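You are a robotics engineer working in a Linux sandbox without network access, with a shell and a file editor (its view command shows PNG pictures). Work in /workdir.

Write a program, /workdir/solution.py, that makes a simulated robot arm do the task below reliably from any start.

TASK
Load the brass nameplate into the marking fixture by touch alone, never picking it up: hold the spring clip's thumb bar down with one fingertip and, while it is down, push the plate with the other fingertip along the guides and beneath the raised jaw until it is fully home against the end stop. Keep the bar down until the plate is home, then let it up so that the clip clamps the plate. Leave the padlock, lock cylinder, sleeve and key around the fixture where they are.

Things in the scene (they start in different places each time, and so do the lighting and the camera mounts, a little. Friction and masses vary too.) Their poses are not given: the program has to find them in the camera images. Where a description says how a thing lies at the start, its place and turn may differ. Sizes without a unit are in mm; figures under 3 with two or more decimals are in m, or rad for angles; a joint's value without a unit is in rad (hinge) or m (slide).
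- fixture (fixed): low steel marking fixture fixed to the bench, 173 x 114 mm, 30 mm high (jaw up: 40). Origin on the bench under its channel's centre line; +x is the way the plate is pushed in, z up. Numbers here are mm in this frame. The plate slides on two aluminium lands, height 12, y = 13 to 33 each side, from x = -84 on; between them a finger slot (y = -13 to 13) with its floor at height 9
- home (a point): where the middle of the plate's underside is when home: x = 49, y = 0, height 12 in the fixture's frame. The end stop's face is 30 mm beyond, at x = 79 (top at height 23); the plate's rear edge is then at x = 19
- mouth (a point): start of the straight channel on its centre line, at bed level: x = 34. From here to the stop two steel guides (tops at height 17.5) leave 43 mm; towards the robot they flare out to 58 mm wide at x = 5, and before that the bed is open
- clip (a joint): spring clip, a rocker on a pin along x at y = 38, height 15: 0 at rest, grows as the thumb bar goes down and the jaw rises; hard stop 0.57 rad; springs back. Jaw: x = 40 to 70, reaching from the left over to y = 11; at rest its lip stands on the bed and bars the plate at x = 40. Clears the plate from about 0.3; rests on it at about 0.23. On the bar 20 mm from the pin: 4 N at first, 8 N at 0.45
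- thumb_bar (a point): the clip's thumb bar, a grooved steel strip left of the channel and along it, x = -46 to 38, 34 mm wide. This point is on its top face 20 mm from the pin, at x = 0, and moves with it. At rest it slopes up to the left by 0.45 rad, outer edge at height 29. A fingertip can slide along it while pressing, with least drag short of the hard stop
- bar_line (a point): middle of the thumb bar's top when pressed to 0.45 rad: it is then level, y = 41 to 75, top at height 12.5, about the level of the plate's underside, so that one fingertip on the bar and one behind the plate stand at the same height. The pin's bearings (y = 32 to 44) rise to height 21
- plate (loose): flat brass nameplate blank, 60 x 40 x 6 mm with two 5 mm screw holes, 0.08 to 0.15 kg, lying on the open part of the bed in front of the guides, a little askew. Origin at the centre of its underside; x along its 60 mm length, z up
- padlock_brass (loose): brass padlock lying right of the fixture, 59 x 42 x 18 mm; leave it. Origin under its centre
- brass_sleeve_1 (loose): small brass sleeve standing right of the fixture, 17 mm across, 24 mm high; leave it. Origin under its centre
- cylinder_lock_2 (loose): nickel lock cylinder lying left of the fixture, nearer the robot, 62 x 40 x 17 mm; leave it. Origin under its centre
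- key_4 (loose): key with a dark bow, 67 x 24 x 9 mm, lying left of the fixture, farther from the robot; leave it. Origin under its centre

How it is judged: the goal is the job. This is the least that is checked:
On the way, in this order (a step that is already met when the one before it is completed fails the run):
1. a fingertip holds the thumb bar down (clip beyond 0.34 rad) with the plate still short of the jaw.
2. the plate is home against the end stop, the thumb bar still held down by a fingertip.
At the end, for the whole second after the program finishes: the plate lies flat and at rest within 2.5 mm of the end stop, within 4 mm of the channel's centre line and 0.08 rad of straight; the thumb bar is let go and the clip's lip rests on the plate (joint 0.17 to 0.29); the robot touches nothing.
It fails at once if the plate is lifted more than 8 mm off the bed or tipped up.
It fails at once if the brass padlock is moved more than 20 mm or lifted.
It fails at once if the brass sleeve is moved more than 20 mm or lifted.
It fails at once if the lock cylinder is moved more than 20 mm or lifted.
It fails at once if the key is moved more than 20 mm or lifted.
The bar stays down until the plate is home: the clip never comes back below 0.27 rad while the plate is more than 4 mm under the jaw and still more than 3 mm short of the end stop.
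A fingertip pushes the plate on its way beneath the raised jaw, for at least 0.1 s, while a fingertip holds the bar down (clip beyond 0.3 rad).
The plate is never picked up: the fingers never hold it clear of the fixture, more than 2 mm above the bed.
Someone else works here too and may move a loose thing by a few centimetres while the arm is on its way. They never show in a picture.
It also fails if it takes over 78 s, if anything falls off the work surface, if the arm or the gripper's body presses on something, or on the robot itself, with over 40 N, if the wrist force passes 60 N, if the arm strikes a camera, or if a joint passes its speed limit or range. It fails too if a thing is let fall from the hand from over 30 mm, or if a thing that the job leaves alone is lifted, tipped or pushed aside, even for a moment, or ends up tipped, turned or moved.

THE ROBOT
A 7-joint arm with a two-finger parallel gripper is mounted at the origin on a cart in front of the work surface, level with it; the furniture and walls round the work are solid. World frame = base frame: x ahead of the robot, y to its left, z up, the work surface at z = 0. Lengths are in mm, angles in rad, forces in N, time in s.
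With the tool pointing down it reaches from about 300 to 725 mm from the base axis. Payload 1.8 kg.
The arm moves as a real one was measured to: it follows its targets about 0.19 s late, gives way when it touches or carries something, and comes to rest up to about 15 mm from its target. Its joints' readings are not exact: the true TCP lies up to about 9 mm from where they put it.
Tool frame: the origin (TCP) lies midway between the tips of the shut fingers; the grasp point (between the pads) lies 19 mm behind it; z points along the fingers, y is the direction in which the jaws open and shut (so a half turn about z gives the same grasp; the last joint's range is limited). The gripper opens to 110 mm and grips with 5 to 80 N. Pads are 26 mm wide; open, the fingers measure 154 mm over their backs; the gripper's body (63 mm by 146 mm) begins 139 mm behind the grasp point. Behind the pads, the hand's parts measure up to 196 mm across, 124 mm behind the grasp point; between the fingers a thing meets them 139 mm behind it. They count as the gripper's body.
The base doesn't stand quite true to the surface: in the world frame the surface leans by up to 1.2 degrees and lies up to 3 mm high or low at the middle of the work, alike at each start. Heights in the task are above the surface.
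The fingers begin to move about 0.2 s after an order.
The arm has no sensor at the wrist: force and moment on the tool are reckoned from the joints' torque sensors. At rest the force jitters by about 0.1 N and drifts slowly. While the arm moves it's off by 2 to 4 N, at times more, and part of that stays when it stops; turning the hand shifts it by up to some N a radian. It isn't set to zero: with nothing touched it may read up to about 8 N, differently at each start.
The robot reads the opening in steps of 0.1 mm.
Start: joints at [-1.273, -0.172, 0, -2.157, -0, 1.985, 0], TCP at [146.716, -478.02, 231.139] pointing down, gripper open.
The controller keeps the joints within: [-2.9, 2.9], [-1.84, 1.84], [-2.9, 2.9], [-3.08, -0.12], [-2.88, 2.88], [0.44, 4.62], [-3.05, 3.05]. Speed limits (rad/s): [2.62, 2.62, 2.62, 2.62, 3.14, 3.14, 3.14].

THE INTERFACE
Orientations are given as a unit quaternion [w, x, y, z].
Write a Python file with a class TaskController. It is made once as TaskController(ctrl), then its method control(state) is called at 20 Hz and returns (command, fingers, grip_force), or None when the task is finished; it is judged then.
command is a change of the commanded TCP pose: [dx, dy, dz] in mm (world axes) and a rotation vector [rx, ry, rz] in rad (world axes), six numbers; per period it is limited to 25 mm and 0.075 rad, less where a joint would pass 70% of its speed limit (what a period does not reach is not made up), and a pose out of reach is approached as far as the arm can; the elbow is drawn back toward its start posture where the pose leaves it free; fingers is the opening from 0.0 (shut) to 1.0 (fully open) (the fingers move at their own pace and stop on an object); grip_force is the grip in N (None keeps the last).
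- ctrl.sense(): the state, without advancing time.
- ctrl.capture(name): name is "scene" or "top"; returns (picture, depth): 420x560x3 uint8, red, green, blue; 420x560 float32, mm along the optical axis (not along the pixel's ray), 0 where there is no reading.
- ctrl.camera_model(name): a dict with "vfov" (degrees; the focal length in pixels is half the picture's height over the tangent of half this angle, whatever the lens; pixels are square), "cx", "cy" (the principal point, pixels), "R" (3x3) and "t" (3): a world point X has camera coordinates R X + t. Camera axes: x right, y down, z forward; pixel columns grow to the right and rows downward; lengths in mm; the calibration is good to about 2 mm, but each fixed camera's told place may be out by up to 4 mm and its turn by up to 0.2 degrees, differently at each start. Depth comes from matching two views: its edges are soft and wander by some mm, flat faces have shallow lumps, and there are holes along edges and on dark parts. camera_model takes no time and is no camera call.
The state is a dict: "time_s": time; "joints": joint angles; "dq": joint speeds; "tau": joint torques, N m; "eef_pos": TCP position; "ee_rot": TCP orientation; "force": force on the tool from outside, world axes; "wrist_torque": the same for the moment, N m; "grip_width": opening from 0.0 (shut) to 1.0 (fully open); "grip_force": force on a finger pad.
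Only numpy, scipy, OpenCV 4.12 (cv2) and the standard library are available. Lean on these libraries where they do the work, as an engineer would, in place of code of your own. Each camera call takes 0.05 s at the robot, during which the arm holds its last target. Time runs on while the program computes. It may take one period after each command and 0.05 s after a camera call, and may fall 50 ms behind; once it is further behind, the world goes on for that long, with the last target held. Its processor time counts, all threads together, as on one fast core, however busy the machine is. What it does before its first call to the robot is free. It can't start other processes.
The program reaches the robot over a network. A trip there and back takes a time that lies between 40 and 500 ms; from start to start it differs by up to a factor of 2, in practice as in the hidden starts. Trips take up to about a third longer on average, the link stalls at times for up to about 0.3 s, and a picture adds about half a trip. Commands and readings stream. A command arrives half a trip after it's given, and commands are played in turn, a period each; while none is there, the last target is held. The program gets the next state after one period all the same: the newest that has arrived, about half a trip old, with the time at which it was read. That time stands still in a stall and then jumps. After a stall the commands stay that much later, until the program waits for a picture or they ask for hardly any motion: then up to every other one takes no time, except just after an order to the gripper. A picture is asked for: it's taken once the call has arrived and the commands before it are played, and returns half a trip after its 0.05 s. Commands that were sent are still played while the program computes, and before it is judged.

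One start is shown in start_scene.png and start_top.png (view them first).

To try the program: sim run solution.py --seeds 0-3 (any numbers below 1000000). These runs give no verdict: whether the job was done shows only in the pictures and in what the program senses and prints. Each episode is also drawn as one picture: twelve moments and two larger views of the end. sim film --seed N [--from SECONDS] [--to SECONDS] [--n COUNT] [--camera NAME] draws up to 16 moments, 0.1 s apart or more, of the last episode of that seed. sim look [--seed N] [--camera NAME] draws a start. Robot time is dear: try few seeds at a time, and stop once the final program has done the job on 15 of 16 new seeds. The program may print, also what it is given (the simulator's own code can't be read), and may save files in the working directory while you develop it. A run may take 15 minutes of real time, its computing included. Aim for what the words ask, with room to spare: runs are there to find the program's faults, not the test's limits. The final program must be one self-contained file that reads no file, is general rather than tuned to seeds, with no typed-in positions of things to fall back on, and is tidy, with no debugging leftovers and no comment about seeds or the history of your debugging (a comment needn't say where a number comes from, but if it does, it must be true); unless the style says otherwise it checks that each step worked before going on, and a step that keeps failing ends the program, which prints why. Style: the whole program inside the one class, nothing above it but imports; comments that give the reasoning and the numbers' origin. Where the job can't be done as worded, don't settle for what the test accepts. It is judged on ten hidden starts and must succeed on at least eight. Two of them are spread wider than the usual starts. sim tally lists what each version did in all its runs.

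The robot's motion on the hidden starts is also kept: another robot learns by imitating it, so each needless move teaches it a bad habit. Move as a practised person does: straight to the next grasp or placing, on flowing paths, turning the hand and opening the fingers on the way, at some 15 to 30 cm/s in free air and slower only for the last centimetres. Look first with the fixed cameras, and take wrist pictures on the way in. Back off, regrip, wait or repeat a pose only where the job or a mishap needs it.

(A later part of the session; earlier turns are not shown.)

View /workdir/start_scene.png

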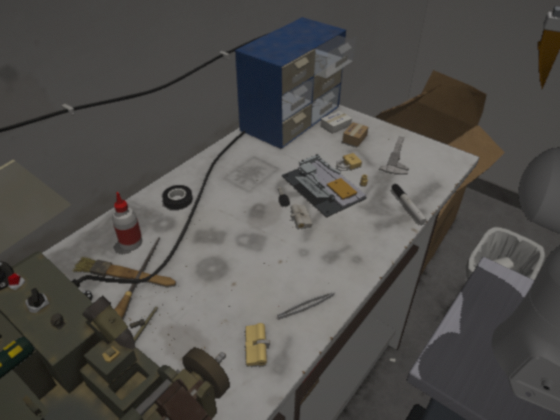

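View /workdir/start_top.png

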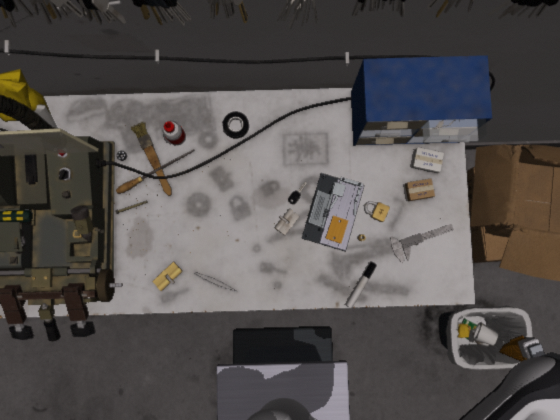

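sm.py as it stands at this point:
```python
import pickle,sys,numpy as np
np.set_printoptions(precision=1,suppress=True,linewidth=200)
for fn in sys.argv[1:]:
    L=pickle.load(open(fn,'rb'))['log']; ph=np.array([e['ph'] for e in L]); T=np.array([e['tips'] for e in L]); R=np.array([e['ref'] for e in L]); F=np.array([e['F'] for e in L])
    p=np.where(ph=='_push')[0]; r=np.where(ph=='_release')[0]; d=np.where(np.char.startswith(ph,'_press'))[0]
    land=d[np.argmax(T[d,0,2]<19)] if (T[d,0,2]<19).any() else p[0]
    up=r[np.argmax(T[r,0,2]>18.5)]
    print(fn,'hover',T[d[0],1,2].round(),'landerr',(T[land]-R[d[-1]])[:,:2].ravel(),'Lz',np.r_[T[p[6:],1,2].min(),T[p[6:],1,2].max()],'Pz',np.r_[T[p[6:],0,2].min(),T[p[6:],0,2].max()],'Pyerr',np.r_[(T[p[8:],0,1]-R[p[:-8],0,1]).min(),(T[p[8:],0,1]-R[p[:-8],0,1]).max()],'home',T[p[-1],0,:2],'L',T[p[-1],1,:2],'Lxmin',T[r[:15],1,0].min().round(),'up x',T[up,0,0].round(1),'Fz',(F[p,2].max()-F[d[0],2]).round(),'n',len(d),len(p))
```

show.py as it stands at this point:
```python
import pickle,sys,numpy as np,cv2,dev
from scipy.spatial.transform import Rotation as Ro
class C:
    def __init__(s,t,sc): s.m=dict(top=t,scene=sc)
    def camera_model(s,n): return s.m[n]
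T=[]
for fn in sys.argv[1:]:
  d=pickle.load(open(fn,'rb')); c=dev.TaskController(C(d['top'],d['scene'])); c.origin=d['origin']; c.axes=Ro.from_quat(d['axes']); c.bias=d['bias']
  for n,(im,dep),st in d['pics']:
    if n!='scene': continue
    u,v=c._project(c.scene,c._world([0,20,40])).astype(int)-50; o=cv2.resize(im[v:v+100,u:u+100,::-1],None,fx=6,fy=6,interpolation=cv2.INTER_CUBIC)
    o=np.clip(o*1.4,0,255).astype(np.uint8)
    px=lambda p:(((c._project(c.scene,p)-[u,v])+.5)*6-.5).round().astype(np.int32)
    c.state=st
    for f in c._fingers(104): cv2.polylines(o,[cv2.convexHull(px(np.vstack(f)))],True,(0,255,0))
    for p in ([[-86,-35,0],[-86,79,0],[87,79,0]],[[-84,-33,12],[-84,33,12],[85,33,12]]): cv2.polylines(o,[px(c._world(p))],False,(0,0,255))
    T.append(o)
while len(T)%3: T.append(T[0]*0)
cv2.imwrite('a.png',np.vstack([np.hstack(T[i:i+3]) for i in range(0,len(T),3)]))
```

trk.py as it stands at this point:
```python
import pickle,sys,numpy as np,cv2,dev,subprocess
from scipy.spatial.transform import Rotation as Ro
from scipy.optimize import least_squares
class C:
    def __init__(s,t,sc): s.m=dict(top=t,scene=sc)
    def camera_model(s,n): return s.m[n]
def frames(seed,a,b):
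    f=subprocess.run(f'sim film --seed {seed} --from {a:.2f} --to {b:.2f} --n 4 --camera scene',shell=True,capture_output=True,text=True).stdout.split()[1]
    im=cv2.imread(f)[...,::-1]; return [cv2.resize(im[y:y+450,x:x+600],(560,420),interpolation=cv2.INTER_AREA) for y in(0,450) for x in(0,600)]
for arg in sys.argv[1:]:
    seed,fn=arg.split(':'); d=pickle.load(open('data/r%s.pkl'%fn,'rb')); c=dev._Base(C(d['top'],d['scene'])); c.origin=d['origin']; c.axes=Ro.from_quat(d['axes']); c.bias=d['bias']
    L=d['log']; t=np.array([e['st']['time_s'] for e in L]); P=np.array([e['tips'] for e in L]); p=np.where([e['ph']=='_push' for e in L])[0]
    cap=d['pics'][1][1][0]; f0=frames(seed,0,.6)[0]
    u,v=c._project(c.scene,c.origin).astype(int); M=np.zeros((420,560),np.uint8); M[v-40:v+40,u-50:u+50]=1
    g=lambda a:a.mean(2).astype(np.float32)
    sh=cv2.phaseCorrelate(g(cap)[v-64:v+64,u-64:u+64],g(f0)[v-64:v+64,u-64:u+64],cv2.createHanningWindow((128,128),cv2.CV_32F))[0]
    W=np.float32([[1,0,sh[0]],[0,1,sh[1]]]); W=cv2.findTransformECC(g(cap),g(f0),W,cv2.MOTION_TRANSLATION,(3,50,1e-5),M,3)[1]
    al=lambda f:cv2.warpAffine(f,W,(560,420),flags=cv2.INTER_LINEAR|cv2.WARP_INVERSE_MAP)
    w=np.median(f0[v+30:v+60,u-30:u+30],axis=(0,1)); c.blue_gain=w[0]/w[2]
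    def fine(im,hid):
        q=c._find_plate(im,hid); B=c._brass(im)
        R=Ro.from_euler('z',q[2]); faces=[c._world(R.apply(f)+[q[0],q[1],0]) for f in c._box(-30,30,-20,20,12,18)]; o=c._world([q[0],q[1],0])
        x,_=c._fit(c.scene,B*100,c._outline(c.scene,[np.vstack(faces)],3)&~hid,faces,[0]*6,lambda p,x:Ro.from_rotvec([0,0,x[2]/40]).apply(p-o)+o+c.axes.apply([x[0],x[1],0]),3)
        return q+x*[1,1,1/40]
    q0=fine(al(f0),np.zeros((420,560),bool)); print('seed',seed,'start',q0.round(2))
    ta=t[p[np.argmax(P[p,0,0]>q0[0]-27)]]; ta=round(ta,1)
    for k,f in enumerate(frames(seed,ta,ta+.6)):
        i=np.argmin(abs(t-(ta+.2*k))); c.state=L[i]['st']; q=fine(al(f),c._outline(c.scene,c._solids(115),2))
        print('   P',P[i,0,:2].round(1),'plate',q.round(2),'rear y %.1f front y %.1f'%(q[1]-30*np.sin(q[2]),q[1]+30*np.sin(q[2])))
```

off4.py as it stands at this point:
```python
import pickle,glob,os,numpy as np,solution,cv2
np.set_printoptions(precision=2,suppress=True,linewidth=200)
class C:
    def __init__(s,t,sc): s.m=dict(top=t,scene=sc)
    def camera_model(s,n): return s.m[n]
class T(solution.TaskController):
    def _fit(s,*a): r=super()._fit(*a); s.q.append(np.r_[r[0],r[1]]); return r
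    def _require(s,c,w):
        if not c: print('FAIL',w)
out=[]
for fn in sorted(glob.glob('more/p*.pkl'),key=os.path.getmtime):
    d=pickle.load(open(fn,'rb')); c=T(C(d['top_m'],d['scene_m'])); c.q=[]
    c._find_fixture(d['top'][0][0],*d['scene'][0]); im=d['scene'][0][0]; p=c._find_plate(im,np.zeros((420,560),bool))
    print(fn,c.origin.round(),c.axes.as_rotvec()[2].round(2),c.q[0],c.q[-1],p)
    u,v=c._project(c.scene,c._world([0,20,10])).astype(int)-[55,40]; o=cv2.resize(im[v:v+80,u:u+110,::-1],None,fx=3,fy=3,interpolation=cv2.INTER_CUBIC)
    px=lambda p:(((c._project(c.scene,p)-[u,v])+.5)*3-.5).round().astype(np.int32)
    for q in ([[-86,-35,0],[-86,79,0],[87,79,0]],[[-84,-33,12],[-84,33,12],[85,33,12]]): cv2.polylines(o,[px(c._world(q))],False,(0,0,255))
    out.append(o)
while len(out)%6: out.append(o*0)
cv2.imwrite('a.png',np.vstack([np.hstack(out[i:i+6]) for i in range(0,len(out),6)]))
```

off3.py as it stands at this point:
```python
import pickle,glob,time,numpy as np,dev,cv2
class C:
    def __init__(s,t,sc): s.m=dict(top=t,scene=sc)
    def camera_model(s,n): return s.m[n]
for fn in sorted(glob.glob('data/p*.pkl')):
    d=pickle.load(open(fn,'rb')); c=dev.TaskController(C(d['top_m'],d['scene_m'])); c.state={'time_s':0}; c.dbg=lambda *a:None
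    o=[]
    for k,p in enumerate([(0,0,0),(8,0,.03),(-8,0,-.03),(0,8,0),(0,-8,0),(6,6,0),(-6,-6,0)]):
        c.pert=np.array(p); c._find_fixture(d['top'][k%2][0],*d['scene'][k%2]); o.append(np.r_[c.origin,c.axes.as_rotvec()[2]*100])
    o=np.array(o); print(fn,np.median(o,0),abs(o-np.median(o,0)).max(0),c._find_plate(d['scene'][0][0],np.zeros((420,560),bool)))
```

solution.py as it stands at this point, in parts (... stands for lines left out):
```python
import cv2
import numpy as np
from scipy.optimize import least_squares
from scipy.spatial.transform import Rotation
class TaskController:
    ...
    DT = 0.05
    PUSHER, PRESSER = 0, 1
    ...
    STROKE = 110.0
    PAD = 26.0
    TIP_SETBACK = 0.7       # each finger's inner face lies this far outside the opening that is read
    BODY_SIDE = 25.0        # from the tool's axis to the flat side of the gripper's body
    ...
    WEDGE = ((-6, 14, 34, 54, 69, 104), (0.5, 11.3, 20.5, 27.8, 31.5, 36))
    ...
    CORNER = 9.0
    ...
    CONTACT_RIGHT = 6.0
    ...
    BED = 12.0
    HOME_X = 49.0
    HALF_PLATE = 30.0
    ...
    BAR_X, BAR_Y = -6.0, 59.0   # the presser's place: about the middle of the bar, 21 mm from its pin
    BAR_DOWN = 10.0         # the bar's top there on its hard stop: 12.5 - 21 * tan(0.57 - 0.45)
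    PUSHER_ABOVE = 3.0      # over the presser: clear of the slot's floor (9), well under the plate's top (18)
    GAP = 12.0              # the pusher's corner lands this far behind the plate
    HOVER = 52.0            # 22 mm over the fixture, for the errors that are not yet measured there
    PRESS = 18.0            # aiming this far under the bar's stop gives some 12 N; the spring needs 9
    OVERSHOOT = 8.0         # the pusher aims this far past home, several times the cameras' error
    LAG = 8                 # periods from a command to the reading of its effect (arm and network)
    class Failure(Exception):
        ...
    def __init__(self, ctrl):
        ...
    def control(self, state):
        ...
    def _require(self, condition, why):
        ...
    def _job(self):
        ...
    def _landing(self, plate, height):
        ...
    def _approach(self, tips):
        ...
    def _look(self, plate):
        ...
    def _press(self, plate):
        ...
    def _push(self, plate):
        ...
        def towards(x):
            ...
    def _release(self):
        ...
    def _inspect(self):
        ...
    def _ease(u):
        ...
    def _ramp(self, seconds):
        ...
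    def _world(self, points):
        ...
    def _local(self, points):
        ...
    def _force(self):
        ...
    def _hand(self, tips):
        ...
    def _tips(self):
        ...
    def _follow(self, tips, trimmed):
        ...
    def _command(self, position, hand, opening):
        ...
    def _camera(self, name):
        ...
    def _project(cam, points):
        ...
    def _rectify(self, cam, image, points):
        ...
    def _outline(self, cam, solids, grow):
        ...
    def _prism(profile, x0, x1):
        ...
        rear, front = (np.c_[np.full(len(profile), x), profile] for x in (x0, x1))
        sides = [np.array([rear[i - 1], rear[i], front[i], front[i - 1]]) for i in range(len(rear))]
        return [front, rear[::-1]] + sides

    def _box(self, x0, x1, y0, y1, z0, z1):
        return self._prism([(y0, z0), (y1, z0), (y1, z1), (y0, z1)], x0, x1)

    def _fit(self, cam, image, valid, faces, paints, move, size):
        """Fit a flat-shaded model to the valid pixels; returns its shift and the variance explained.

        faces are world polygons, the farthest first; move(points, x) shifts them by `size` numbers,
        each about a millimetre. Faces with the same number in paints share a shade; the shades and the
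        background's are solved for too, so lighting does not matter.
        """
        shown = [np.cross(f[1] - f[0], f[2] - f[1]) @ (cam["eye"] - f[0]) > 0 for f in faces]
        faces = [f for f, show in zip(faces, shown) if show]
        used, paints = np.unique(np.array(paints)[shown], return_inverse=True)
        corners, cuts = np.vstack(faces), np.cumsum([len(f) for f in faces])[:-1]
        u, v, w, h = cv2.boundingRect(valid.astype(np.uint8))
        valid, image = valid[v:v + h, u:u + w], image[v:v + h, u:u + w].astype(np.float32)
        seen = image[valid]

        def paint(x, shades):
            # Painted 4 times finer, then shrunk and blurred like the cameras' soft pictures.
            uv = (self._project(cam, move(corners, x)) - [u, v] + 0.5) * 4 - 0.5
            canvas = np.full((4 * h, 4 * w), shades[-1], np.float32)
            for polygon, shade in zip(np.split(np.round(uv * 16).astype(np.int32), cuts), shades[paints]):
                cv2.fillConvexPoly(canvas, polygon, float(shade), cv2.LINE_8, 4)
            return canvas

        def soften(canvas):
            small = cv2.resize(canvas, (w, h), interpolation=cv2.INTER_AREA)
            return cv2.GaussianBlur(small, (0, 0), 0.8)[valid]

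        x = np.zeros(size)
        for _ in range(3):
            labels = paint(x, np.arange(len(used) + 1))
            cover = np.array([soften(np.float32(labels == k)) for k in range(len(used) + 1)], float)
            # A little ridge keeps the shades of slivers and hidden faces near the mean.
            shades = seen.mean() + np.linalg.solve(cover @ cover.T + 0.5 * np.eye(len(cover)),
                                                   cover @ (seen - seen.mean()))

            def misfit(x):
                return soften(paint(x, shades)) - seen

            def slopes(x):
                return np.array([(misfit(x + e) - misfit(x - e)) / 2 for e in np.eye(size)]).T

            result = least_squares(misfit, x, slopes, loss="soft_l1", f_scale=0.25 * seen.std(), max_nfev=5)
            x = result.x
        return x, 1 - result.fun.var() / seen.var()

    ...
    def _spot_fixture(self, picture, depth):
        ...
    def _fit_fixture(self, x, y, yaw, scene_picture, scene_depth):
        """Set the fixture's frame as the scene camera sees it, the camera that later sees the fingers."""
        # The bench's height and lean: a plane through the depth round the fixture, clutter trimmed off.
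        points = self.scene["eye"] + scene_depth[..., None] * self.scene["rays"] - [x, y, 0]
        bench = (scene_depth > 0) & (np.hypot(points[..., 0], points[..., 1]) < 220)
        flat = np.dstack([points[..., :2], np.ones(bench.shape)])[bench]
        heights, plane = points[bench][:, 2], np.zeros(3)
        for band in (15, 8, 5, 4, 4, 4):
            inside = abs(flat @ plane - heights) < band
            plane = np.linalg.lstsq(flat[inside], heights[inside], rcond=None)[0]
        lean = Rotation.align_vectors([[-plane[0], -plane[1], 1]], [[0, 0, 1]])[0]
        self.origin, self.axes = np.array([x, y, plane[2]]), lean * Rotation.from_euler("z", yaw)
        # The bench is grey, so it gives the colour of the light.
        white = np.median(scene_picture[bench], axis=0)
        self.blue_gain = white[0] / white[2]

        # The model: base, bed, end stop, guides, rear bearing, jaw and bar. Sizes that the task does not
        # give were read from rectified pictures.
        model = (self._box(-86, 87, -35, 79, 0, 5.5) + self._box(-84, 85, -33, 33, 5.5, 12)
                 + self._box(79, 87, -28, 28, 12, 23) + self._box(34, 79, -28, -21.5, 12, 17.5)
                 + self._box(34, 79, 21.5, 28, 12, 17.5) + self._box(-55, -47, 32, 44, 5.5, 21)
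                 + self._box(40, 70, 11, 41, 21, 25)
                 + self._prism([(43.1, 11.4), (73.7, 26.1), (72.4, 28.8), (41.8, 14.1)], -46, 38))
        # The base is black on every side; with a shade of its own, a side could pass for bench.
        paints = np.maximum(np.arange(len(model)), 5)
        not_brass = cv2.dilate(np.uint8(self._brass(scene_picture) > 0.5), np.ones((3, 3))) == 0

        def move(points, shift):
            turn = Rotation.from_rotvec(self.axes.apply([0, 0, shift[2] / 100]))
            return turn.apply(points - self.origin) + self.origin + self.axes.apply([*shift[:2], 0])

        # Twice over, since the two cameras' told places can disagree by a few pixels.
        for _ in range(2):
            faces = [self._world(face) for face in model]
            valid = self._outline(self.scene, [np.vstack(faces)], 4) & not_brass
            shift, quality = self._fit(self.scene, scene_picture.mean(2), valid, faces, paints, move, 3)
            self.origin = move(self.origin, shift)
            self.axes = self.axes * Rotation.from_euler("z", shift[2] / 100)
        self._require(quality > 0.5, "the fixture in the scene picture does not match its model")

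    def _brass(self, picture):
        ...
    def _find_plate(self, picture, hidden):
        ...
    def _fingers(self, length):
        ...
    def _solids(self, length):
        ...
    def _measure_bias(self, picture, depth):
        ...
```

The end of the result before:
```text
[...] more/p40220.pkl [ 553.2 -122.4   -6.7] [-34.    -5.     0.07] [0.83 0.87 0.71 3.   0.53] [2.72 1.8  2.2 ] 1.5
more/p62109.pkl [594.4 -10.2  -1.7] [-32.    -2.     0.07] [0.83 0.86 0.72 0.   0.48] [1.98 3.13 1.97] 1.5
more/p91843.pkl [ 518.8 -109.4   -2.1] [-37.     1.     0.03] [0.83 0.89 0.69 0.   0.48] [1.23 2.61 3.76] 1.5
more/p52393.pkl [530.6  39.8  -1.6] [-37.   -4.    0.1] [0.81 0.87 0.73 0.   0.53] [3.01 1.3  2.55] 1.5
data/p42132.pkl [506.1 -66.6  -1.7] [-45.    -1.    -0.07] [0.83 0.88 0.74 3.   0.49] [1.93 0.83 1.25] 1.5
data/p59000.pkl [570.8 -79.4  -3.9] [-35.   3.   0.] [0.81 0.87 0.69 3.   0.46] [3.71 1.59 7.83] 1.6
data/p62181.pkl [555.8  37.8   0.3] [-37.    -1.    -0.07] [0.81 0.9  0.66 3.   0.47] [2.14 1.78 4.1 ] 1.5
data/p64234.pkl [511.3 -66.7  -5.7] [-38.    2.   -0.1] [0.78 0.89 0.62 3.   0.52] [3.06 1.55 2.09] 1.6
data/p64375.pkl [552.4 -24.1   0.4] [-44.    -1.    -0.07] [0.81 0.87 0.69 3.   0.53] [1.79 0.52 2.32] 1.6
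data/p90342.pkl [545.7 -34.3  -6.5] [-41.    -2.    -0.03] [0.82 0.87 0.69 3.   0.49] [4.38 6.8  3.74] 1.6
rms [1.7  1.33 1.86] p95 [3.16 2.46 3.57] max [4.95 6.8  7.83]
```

```bash
cd /workdir; python3 - <<'E'
s=open('solution.py').read()
def rep(a,b):
    global s
    assert a in s,a
    s=s.replace(a,b)
rep("faces, paints, move, size):","faces, paints, move, size, detail=None):")
rep("""solved for too, so lighting does not matter.
""","""solved for too, so lighting does not matter. With `detail`, only features finer
        than that many pixels are compared, so that broad shadows do not pull at the model.
""")
rep("""        seen = image[valid]
""","""        weight = np.float32(valid)
        spread = cv2.GaussianBlur(weight, (0, 0), detail)[valid] if detail else None

        def features(picture):
            if not detail:
                return picture[valid]
            return picture[valid] - cv2.GaussianBlur(picture * weight, (0, 0), detail)[valid] / spread

        seen = features(image)
""")
rep("return cv2.GaussianBlur(small, (0, 0), 0.8)[valid]","return features(cv2.GaussianBlur(small, (0, 0), 0.8))")
rep("""        # Twice over, since the two cameras' told places can disagree by a few pixels.
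        for _ in range(2):""","""        # Coarse to fine, since the two cameras' told places can disagree by a few pixels.
        for detail in (4, 1.5):""")
rep("paints, move, 3)","paints, move, 3, detail)")
open('solution.py','w').write(s)
open('t2.py','w').write(s.replace("(4, 1.5)","(5, 2.5)"))
open('t3.py','w').write(s.replace("(4, 1.5)","(4, 1.0)").replace("0.5 * np.eye","0.1 * np.eye"))
E
export OMP_NUM_THREADS=1 OPENBLAS_NUM_THREADS=1; python3 off5.py solution; python3 off5.py t2 | tail -1;  python3 off5.py t3 | tail -1
```

```text
more/p66984.pkl [ 554.2 -132.3   -0. ] [-34.    -3.    -0.07] [0.72 0.62 0.76 0.   0.39] [0.48 0.22 0.65] 1.7
more/p4949.pkl [610.6 -24.7   1.4] [-36.     3.    -0.07] [0.79 0.57 0.62 3.   0.4 ] [0.72 0.23 0.48] 1.7
more/p70301.pkl [ 511.  -134.7   -0.9] [-40.   -5.    0.1] [0.76 0.5  0.64 0.   0.34] [0.2  0.06 0.46] 1.6
more/p89730.pkl [573.2  41.2  -2.1] [-37.     2.    -0.07] [0.78 0.41 0.73 0.   0.28] [1.04 0.24 0.21] 1.7
more/p87163.pkl [ 534.8 -114.9   -4.9] [-39.     3.     0.07] [0.82 0.6  0.72 0.   0.42] [0.4  0.34 0.37] 1.6
more/p73322.pkl [ 547.6 -118.8   -5.3] [-44.    -3.     0.03] [0.78 0.53 0.63 0.   0.35] [0.7  0.22 0.42] 1.6
more/p53972.pkl [511.8   5.8  -3.4] [-38.     0.    -0.07] [0.79 0.62 0.58 3.   0.49] [0.79 0.16 0.21] 1.8
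more/p57257.pkl [ 474.5 -137.8   -8.6] [-36.     0.    -0.03] [0.81 0.6  0.67 0.   0.45] [0.32 0.14 0.38] 1.7
more/p92576.pkl [493.7 -96.   -4.7] [-34.     1.    -0.07] [0.82 0.62 0.74 3.   0.47] [0.39 0.27 0.49] 1.7
more/p67563.pkl [536.2 -49.7   0. ] [-43.    -4.    -0.03] [0.84 0.61 0.72 0.   0.47] [0.77 0.14 0.47] 1.7
more/p46195.pkl [ 512.3 -137.2   -1.2] [-36.   3.   0.] [0.79 0.53 0.71 0.   0.42] [0.57 0.3  0.18] 1.7
more/p34142.pkl [543.7 -40.9  -6.4] [-44.    -2.     0.07] [0.81 0.55 0.68 0.   0.34] [0.51 0.21 1.27] 1.6
more/p62713.pkl [ 585.6 -111.1   -2.1] [-36.    -5.    -0.03] [0.79 0.6  0.68 0.   0.37] [0.43 0.37 0.48] 1.7
more/p62768.pkl [471.  -93.3  -2. ] [-36.   3.   0.] [0.81 0.63 0.62 0.   0.45] [0.22 0.1  0.2 ] 1.6
more/p94789.pkl [ 454.5 -121.5    0.2] [-37.    -3.     0.03] [0.79 0.51 0.63 0.   0.35] [0.44 0.34 0.44] 1.7
more/p51239.pkl [532.4  -6.1  -4.1] [-39.   2.   0.] [0.83 0.59 0.71 0.   0.43] [0.41 0.18 0.2 ] 1.6
more/p58367.pkl [564.1  -9.8   0.6] [-44.    -5.     0.07] [0.83 0.63 0.67 0.   0.47] [0.25 0.4  0.37] 1.6
more/p72455.pkl [ 502.3 -153.6    0.9] [-42.    -1.    -0.03] [0.84 0.59 0.73 0.   0.43] [0.56 0.18 0.36] 1.6
more/p66140.pkl [ 489.6 -114.7   -3.9] [-37.    -1.     0.07] [0.83 0.62 0.68 0.   0.46] [0.85 0.19 0.37] 1.7
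more/p53238.pkl [539.4 -85.4  -0.1] [-34.  -4.   0.] [0.84 0.63 0.69 0.   0.55] [0.48 0.33 0.43] 1.7
more/p70061.pkl [600.3 -66.6  -0.6] [-38.     1.    -0.07] [0.81 0.58 0.66 0.   0.41] [0.89 0.22 0.47] 1.6
more/p57134.pkl [570.5 -55.7   1.2] [-35.  -2.   0.] [0.79 0.57 0.64 0.   0.42] [0.64 0.17 0.76] 1.6
more/p28093.pkl [514.  -85.   -2.2] [-37.     3.    -0.03] [0.83 0.62 0.77 3.   0.51] [0.93 0.2  0.57] 1.7
more/p74396.pkl [ 450.4 -105.6   -2. ] [-38.    -3.    -0.03] [0.83 0.57 0.73 3.   0.37] [0.32 0.15 0.55] 1.5
more/p76521.pkl [590.  -27.7   3.1] [-44.     4.     0.03] [0.8  0.57 0.65 3.   0.43] [0.35 0.35 0.23] 1.6
more/p74826.pkl [473.5 -55.6   1.3] [-43.   2.   0.] [0.81 0.51 0.68 3.   0.36] [0.39 0.16 0.22] 1.6
more/p62588.pkl [ 505.2 -151.4   -4.5] [-39.   2.   0.] [0.8  0.57 0.72 0.   0.41] [0.42 0.12 0.24] 1.6
more/p40220.pkl [ 552.7 -122.3   -6.7] [-34.  -4.   0.] [0.83 0.58 0.71 3.   0.37] [0.44 0.19 0.29] 1.7
more/p62109.pkl [594.2 -10.1  -1.7] [-32.    -2.     0.07] [0.83 0.57 0.72 0.   0.4 ] [0.95 0.6  0.57] 1.7
more/p91843.pkl [ 519.3 -109.9   -2.1] [-37.     2.     0.03] [0.83 0.6  0.69 0.   0.4 ] [0.43 0.26 0.2 ] 1.5
more/p52393.pkl [530.4  40.   -1.6] [-37.   -5.    0.1] [0.81 0.57 0.73 0.   0.43] [0.28 0.15 0.11] 1.7
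data/p42132.pkl [505.7 -66.2  -1.7] [-44.    -1.    -0.07] [0.83 0.62 0.74 3.   0.49] [0.62 0.19 0.5 ] 1.6
data/p59000.pkl [570.7 -79.2  -3.9] [-35.   3.   0.] [0.81 0.57 0.69 3.   0.37] [0.3  0.19 0.47] 1.5
data/p62181.pkl [555.6  38.1   0.3] [-37.    -1.    -0.07] [0.81 0.55 0.66 3.   0.39] [0.41 0.19 0.21] 1.6
data/p64234.pkl [511.  -66.6  -5.7] [-38.     2.    -0.07] [0.78 0.59 0.62 3.   0.43] [0.69 0.27 0.3 ] 1.5
data/p64375.pkl [552.7 -23.6   0.4] [-44.    -2.    -0.07] [0.81 0.58 0.69 3.   0.42] [0.47 0.45 0.25] 1.5
data/p90342.pkl [545.9 -34.4  -6.5] [-41.    -2.    -0.03] [0.82 0.65 0.69 3.   0.45] [0.16 0.16 0.28] 1.7
rms [0.34 0.16 0.26] p95 [0.72 0.33 0.49] max [1.04 0.6  1.27]
rms [0.37 0.2  0.32] p95 [0.65 0.41 0.66] max [1.56 0.83 1.27]
rms [0.3  0.15 0.23] p95 [0.62 0.3  0.51] max [1.02 0.62 0.9 ]
```

```bash
cd /workdir; python3 - <<'E'
s=open('solution.py').read()
a='''        self._require(quality > 0.5, "the fixture in'''
assert a in s
s=s.replace(a,'''        # The plain model explains about 0.6 of the fine detail, and about 0.3 under the worst shadows.
        self._require(quality > 0.2, "the fixture in''')
open('solution.py','w').write(s)
E
awk 'length>120' solution.py; sim run solution.py --seeds 106,200-207 | grep -v drawn
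```

```text
seed 106: ran (12.21 s, 0.48 s of it while the program computed)
  peaks (forces smoothed over 0.04 s; joint_speed as a share of its limit): {'wrist_N': 15.96, 'joint_speed': 0.24}
  printed:
    The plate is home under the clip, seen at x = 49, y = 0 mm.
seed 200: ran (11.83 s, 0.49 s of it while the program computed)
  peaks (forces smoothed over 0.04 s; joint_speed as a share of its limit): {'wrist_N': 18.69, 'joint_speed': 0.22}
  printed:
    The plate is home under the clip, seen at x = 50, y = 0 mm.
seed 201: ran (12.45 s, 0.48 s of it while the program computed)
  peaks (forces smoothed over 0.04 s; joint_speed as a share of its limit): {'wrist_N': 21.18, 'joint_speed': 0.25}
  printed:
    The plate is home under the clip, seen at x = 49, y = 0 mm.
seed 202: ran (12.49 s, 0.47 s of it while the program computed)
  peaks (forces smoothed over 0.04 s; joint_speed as a share of its limit): {'wrist_N': 22.3, 'joint_speed': 0.27}
  printed:
    The plate is home under the clip, seen at x = 50, y = 0 mm.
seed 203: ran (26.69 s, 0.5 s of it while the program computed)
  peaks (forces smoothed over 0.04 s; joint_speed as a share of its limit): {'wrist_N': 22.07, 'joint_speed': 0.24}
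  printed:
    The plate is at x = 32, y = -2 mm, not home: the plate jammed on its way
    The plate is at x = 40, y = -4 mm, not home: the plate jammed on its way
    The plate is at x = 47, y = -5 mm, not home: it stuck
    Stopped: the plate would not go home in three strokes
seed 204: ran (12.5 s, 0.51 s of it while the program computed)
  peaks (forces smoothed over 0.04 s; joint_speed as a share of its limit): {'wrist_N': 20.49, 'joint_speed': 0.21}
  printed:
    The plate is at x = -16, y = -1 mm, not home: the plate jammed on its way
    Stopped: the plate is caught on a guide or in the slot, and more pushing would force it
seed 205: ran (11.57 s, 0.49 s of it while the program computed)
  peaks (forces smoothed over 0.04 s; joint_speed as a share of its limit): {'wrist_N': 15.7, 'joint_speed': 0.22}
  printed:
    The plate is at x = -16, y = 0 mm, not home: the plate jammed on its way
    Stopped: the plate is caught on a guide or in the slot, and more pushing would force it
seed 206: ran (12.13 s, 0.49 s of it while the program computed)
  peaks (forces smoothed over 0.04 s; joint_speed as a share of its limit): {'wrist_N': 17.97, 'joint_speed': 0.25}
  printed:
    The plate is home under the clip, seen at x = 51, y = -2 mm.
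seed 207: ran (13.73 s, 0.49 s of it while the program computed)
  peaks (forces smoothed over 0.04 s; joint_speed as a share of its limit): {'wrist_N': 18.98, 'joint_speed': 0.25}
  printed:
    The plate is at x = 51, y = -4 mm, not home: it stuck
    Stopped: the plate is not to be seen on the fixture
9 run
```

```bash
cd /workdir; cat solution.py wrap.txt > dev.py; sim run dev.py --seeds 203,204,205,207 | tee o.txt | grep -v drawn; python3 sm.py $(grep -o 'data/r.*pkl' o.txt); sed -i "s/for n,(im,dep),st in d\['pics'\]:/for n,(im,dep),st in d['pics'][:4]:/" show.py; python3 show.py $(grep -o 'data/r.*pkl' o.txt);  python3 trk.py $(paste -d: <(grep -oP '^seed \K\d+(?=:)' o.txt) <(grep -oP 'data/r\K\d+' o.txt))
```

View /workdir/a.png

```text
seed 203: ran (26.85 s, 0.55 s of it while the program computed)
  peaks (forces smoothed over 0.04 s; joint_speed as a share of its limit): {'wrist_N': 22.1, 'joint_speed': 0.25}
  printed:
    0.00 plate [-32.  -4.   0.]
    5.02 bias [ 4.74 -2.15 -1.21] fixture [484.27  11.66  -1.34] -0.2
    5.02 plate [-33.  -4.   0.]
    11.83 plate [32.   -2.   -0.17]
    The plate is at x = 32, y = -2 mm, not home: the plate jammed on its way
    13.22 bias [ 4.82 -3.15  0.09] fixture [484.27  11.66  -1.34] -0.2
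    13.22 plate [31.   -1.   -0.21]
    18.98 plate [39.  -3.  -0.1]
    The plate is at x = 39, y = -3 mm, not home: the plate jammed on its way
    20.38 bias [ 4.58 -3.69 -0.24] fixture [484.27  11.66  -1.34] -0.2
    20.38 plate [39.   -3.   -0.14]
    25.45 plate [45.  -5.  -0.1]
    The plate is at x = 45, y = -5 mm, not home: it stuck
    Stopped: the plate would not go home in three strokes
    data/r46710.pkl
seed 204: ran (12.55 s, 0.57 s of it while the program computed)
  peaks (forces smoothed over 0.04 s; joint_speed as a share of its limit): {'wrist_N': 20.6, 'joint_speed': 0.21}
  printed:
    0.00 plate [-45.    -2.    -0.03]
    5.22 bias [-2.5  -0.32 -3.06] fixture [515.67  32.87  -4.31] -0.19
    5.22 plate [-46.    -3.    -0.03]
    11.17 plate [-15.     0.    -0.45]
    The plate is at x = -15, y = 0 mm, not home: the plate jammed on its way
    Stopped: the plate is caught on a guide or in the slot, and more pushing would force it
    data/r44737.pkl
seed 205: ran (11.62 s, 0.53 s of it while the program computed)
  peaks (forces smoothed over 0.04 s; joint_speed as a share of its limit): {'wrist_N': 15.91, 'joint_speed': 0.22}
  printed:
    0.00 plate [-41.    -3.    -0.07]
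    4.76 bias [-0.68  2.21  1.86] fixture [547.38 -24.58   1.41] -0.21
    4.76 plate [-41.    -3.    -0.07]
    10.26 plate [-16.     0.    -0.38]
    The plate is at x = -16, y = 0 mm, not home: the plate jammed on its way
    Stopped: the plate is caught on a guide or in the slot, and more pushing would force it
    data/r48531.pkl
seed 207: ran (12.5 s, 0.55 s of it while the program computed)
  peaks (forces smoothed over 0.04 s; joint_speed as a share of its limit): {'wrist_N': 18.98, 'joint_speed': 0.25}
  printed:
    0.00 plate [-35.  -2.   0.]
    4.74 bias [-1.87 -4.78  3.24] fixture [593.09 -27.88  -0.68] 0.05
    4.74 plate [-35.  -2.   0.]
    11.12 plate [51.   -3.   -0.07]
    The plate is home under the clip, seen at x = 51, y = -3 mm.
    data/r72101.pkl
4 run
data/r46710.pkl hover 52.0 landerr [-65.5   2.8   4.6   3.2] Lz [ 6.9 11.9] Pz [10.3 15.7] Pyerr [-5.7  1.8] home [13.1 -1. ] L [-16.1  58.6] Lxmin -15.0 up x -21.2 Fz 20.0 n 88 137
data/r44737.pkl hover 50.0 landerr [1.9 0.8 1.4 1.6] Lz [8.3 9.7] Pz [11.5 13.4] Pyerr [-1.8  9.5] home [-37.7  11.8] L [-26.5  70.2] Lxmin -26.0 up x -43.0 Fz 18.0 n 30 47
data/r48531.pkl hover 54.0 landerr [2.5 0.7 2.  1.2] Lz [6.7 8.5] Pz [10.  11.8] Pyerr [-1.5 10.5] home [-40.8  11. ] L [-20.6  71.2] Lxmin -20.0 up x -43.3 Fz 14.0 n 29 43
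data/r72101.pkl hover 53.0 landerr [-4.8  2.2 -5.4  2.6] Lz [10.6 12.5] Pz [13.1 14.8] Pyerr [-4.2  1.4] home [19.7  0.8] L [-15.5  59.2] Lxmin -16.0 up x 14.0 Fz 16.0 n 30 60
seed 203 start [-32.28  -1.66  -0.02]
   P [-56.9  -1.9] plate [-25.98  -0.7    0.05] rear y -2.2 front y 0.8
   P [-45.9  -1. ] plate [-15.78   1.96   0.11] rear y -1.2 front y 5.2
   P [-35.3   0.6] plate [-3.99  1.02 -0.  ] rear y 1.0 front y 1.0
   P [-20.9   3.3] plate [ 8.33  0.6  -0.13] rear y 4.6 front y -3.4
seed 204 start [-44.35   0.13  -0.04]
   P [-70.1   2.4] plate [-41.83  -0.73  -0.06] rear y 1.0 front y -2.5
   P [-60.7   2.6] plate [-32.67  -2.07  -0.13] rear y 1.9 front y -6.1
   P [-48.6   2.6] plate [-22.02  -4.01  -0.21] rear y 2.3 front y -10.3
   P [-42.4   8. ] plate [-17.67  -1.13  -0.36] rear y 9.4 front y -11.7
seed 205 start [-39.99   0.12  -0.09]
   P [-64.    0.9] plate [-35.9   -0.93  -0.1 ] rear y 2.1 front y -4.0
   P [-53.3   0.8] plate [-25.38  -2.6   -0.17] rear y 2.4 front y -7.6
   P [-45.7   4.4] plate [-19.65  -0.99  -0.29] rear y 7.7 front y -9.7
   P [-40.3  11. ] plate [-15.73   1.9   -0.43] rear y 14.4 front y -10.6
seed 207 start [-32.57   0.73  -0.03]
   P [-59.    2.3] plate [-26.72  -0.19  -0.04] rear y 1.0 front y -1.3
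   P [-47.7   2.3] plate [-15.69  -1.09  -0.09] rear y 1.6 front y -3.8
   P [-35.8   3.2] plate [-4.69 -0.43 -0.11] rear y 2.9 front y -3.7
   P [-23.    4.9] plate [ 8.09  2.82 -0.07] rear y 5.0 front y 0.7
```

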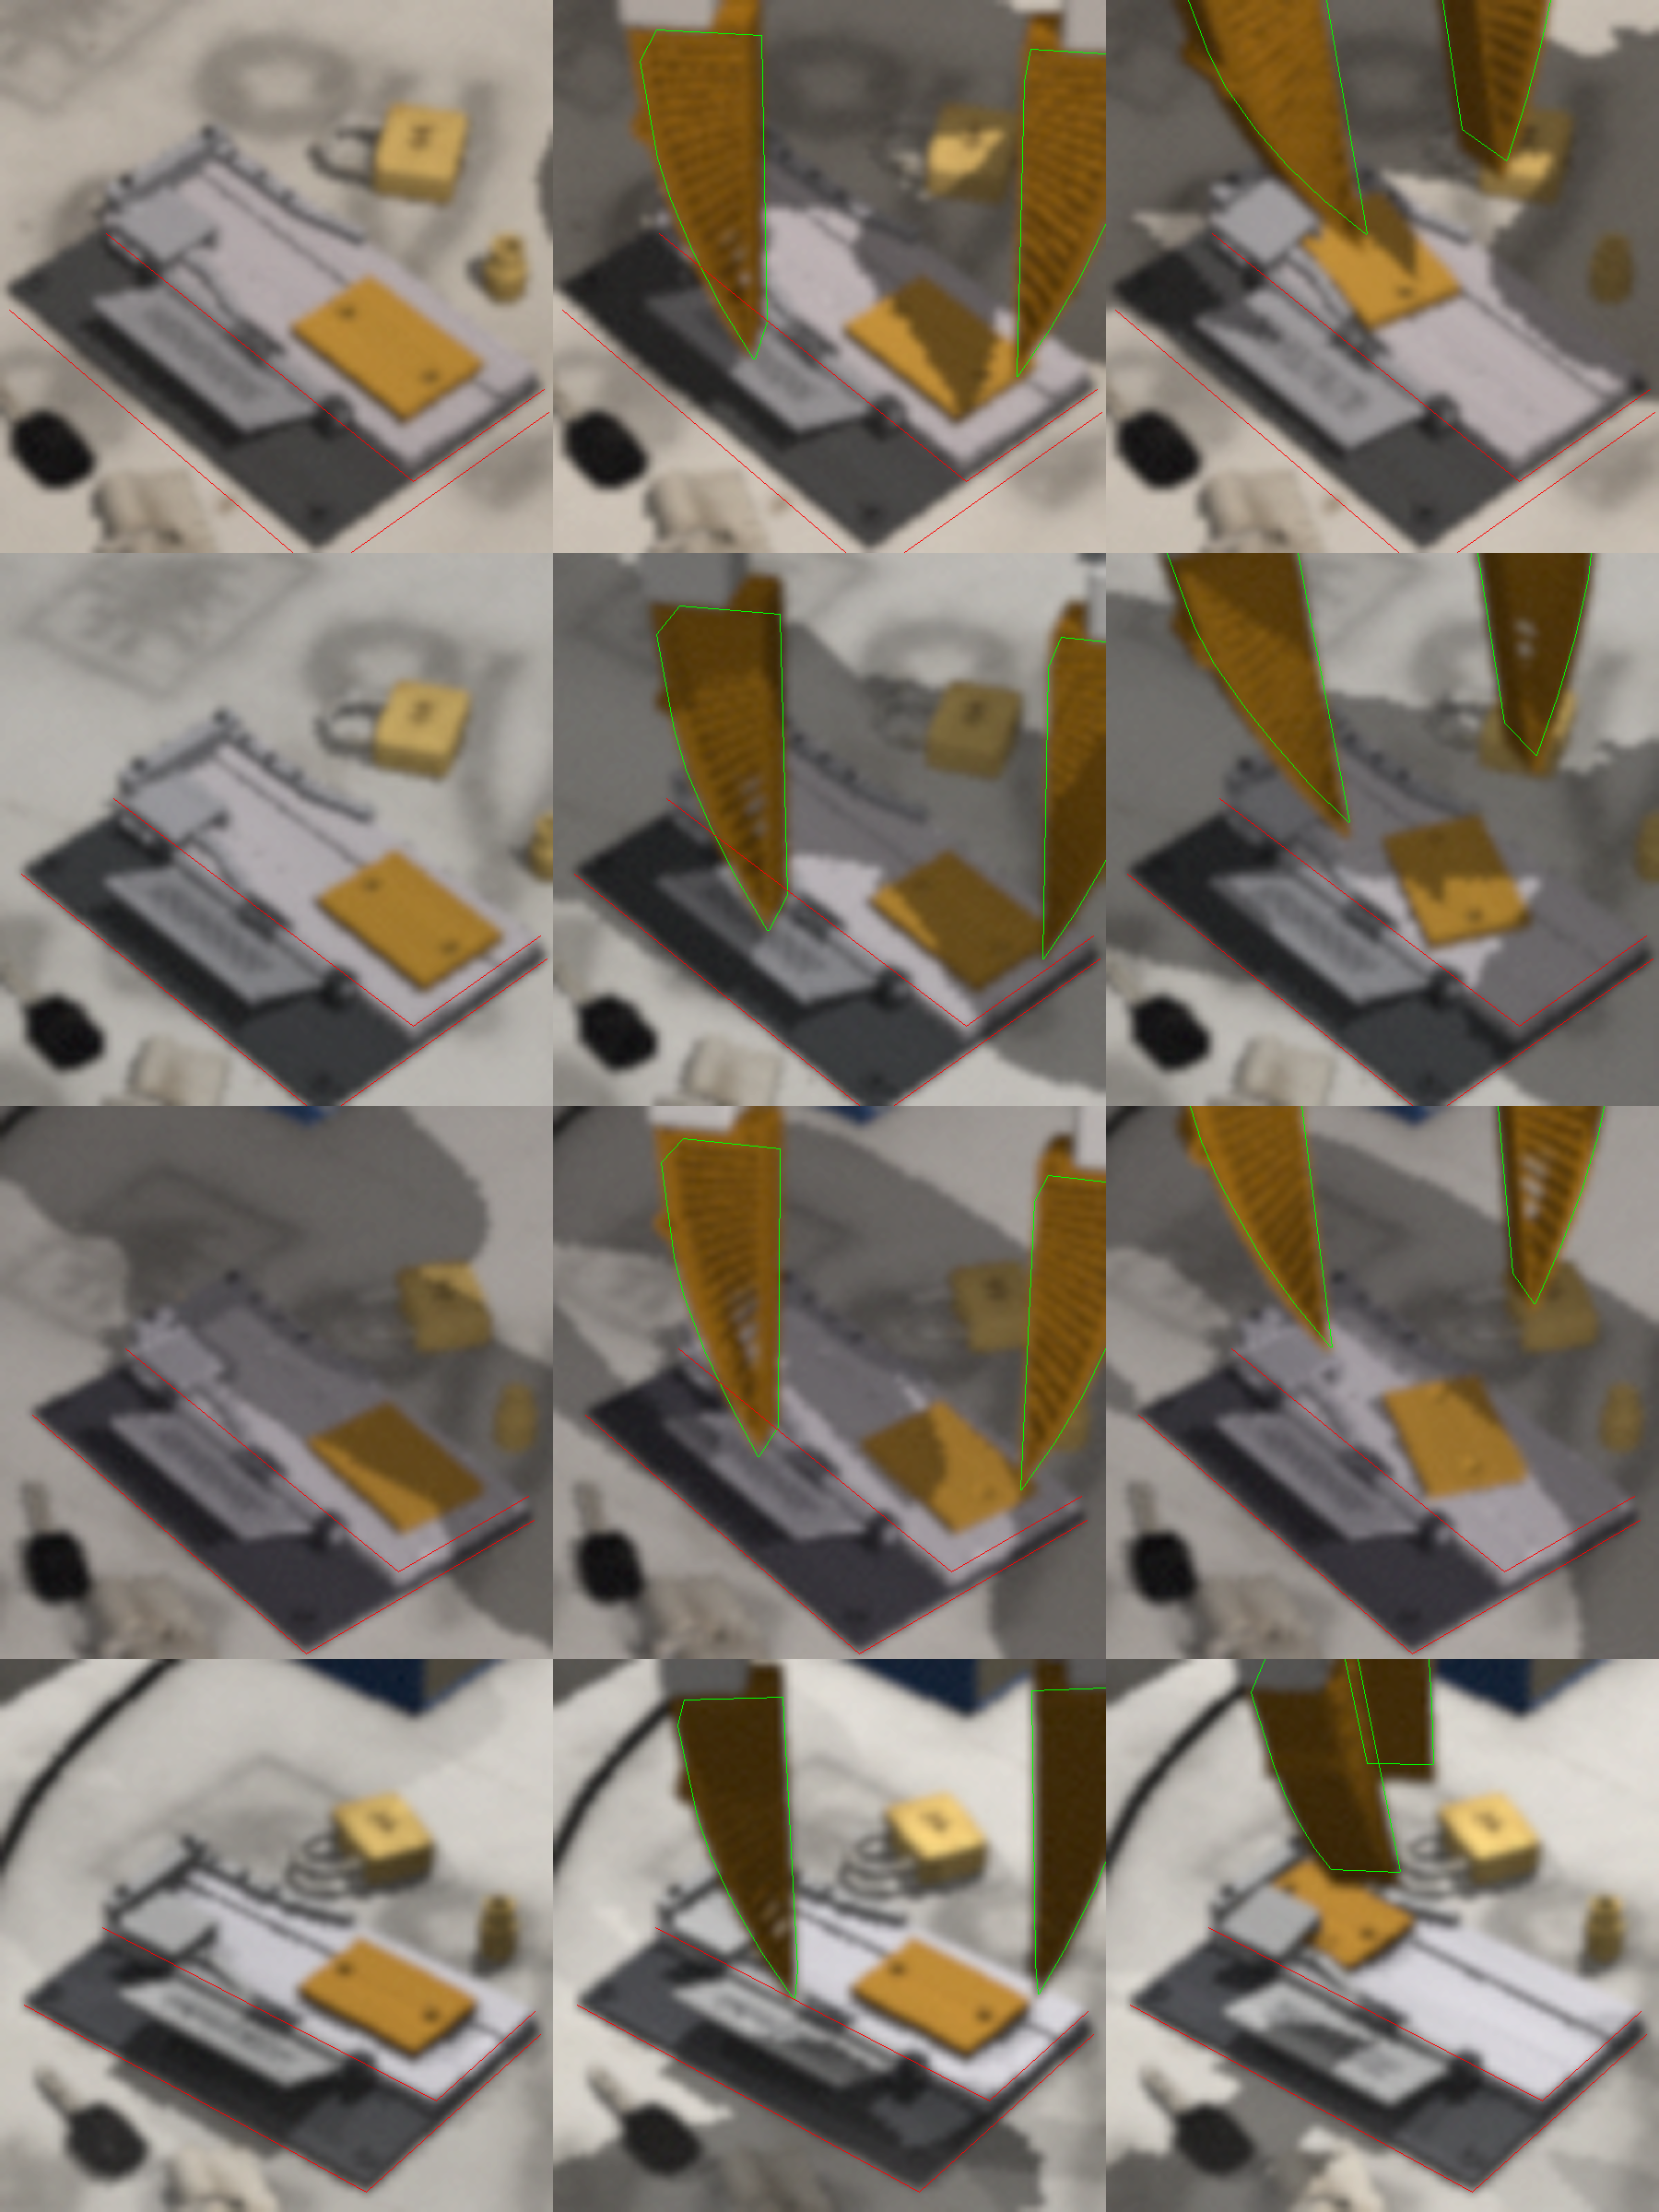

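```bash
cd /workdir; python3 - <<'E'
import pickle,glob
for fn in ('46710','44737','48531','72101','42568','69904','68356'):
    d=pickle.load(open('data/r%s.pkl'%fn,'rb')); pickle.dump(dict(top=[d['pics'][0][1]],scene=[d['pics'][1][1]],top_m=d['top'],scene_m=d['scene']),open('more/p%s.pkl'%fn,'wb'))
E
cat > off6.py <<'E'
import pickle,glob,os,sys,time,numpy as np,cv2,importlib
from multiprocessing import Pool
cv2.setNumThreads(1)
solution=importlib.import_module(sys.argv[1])
np.set_printoptions(precision=2,suppress=True,linewidth=200)
class C:
    def __init__(s,t,sc): s.m=dict(top=t,scene=sc)
    def camera_model(s,n): return s.m[n]
class T(solution.TaskController):
    def _fit(s,*a): r=super()._fit(*a); s.q=r[1]; return r
    def _require(s,c,w): pass
def shadow(im,c,rng):
    n=cv2.GaussianBlur(rng.normal(size=(420,560)),(0,0),16); m=cv2.GaussianBlur((n>np.median(n[c[1]-30:c[1]+30,c[0]-40:c[0]+40])).astype(float),(0,0),.8)
    return (im*(1-.45*m[...,None])).astype(np.uint8)
def job(fn):
    rng=np.random.default_rng(int(fn[6:-4])); d=pickle.load(open(fn,'rb')); c=T(C(d['top_m'],d['scene_m'])); Z=np.zeros((420,560),bool)
    g=c._spot_fixture(*d['top'][0]); c._fit_fixture(*g,*d['scene'][0]); o,A=c.origin,c.axes; q=c.q; pl=c._find_plate(d['scene'][0][0],Z)
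    E=[]
    for k in range(6):
        a=k*1.05; im=d['scene'][0][0]
        c._fit_fixture(o[0]+12*np.cos(a),o[1]+12*np.sin(a),g[2],shadow(im,c._project(c.scene,o).astype(int),rng) if k%2==int(fn[-5])%2 else im,d['scene'][0][1])
        E.append(np.r_[A.apply(c.origin-o,inverse=True)[:2],(A.inv()*c.axes).as_rotvec()[2]*100,c.q])
    c.scene=c.top; c._fit_fixture(*g,*d['top'][0]); pt=c._find_plate(d['top'][0][0],Z)
    return fn,pl,pl-pt,q,np.array(E)
R=Pool(4).map(job,sorted(glob.glob('more/p*.pkl'),key=os.path.getmtime)+sorted(glob.glob('data/p*.pkl')))
for r in R:
    if abs(r[2][:2]).max()>2 or abs(r[4][:,:2]).max()>1.5: print(r[0],r[1],r[2],round(r[3],2),abs(r[4]).max(0),r[4][:,3].min().round(2))
E=np.vstack([r[4] for r in R]); D=np.array([r[2] for r in R]); print('bad',(abs(E[:,:2]).max(1)>2).sum(),'of',len(E),'scene-top',D.mean(0),D.std(0),abs(D).max(0))
E
export OMP_NUM_THREADS=1 OPENBLAS_NUM_THREADS=1; sed 's/in (4, 1.5)/in (None, 4, 1.5)/' solution.py > t2.py; sed 's/in (4, 1.5)/in (None, None, 1.5)/' solution.py > t3.py; python3 off6.py solution | tail -1; python3 off6.py t2; python3 off6.py t3
```

```text
bad 19 of 264 scene-top [ 0.77 -1.07 -0.  ] [1.55 1.1  0.03] [10.    7.    0.07]
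more/p42568.pkl [-41.     2.     0.03] [ 1.   -1.    0.03] 0.56 [2.51 2.95 0.33 0.57] 0.31
data/p64234.pkl [-38.     2.    -0.07] [1. 0. 0.] 0.6 [1.55 0.25 0.24 0.6 ] 0.41
bad 1 of 264 scene-top [ 0.66 -0.77 -0.  ] [0.64 0.56 0.03] [2.   2.   0.07]
more/p72455.pkl [-42.    -1.    -0.03] [ 0.   -1.    0.03] 0.59 [0.21 1.93 1.79 0.59] 0.32
more/p62588.pkl [-39.   2.   0.] [-1.  0.  0.] 0.57 [12.64  0.3   0.51  0.57] 0.22
more/p62109.pkl [-32.    -2.     0.07] [ 2. -1.  0.] 0.57 [11.29  0.22  0.86  0.56] 0.14
more/p91843.pkl [-37.     2.     0.03] [ 1.   -1.    0.03] 0.6 [7.51 0.15 0.39 0.6 ] 0.21
more/p42568.pkl [-41.   3.   0.] [1. 0. 0.] 0.56 [10.26  5.08  1.16  0.56] 0.21
bad 4 of 264 scene-top [ 0.55 -0.68 -0.  ] [0.69 0.59 0.03] [2.   2.   0.07]
```

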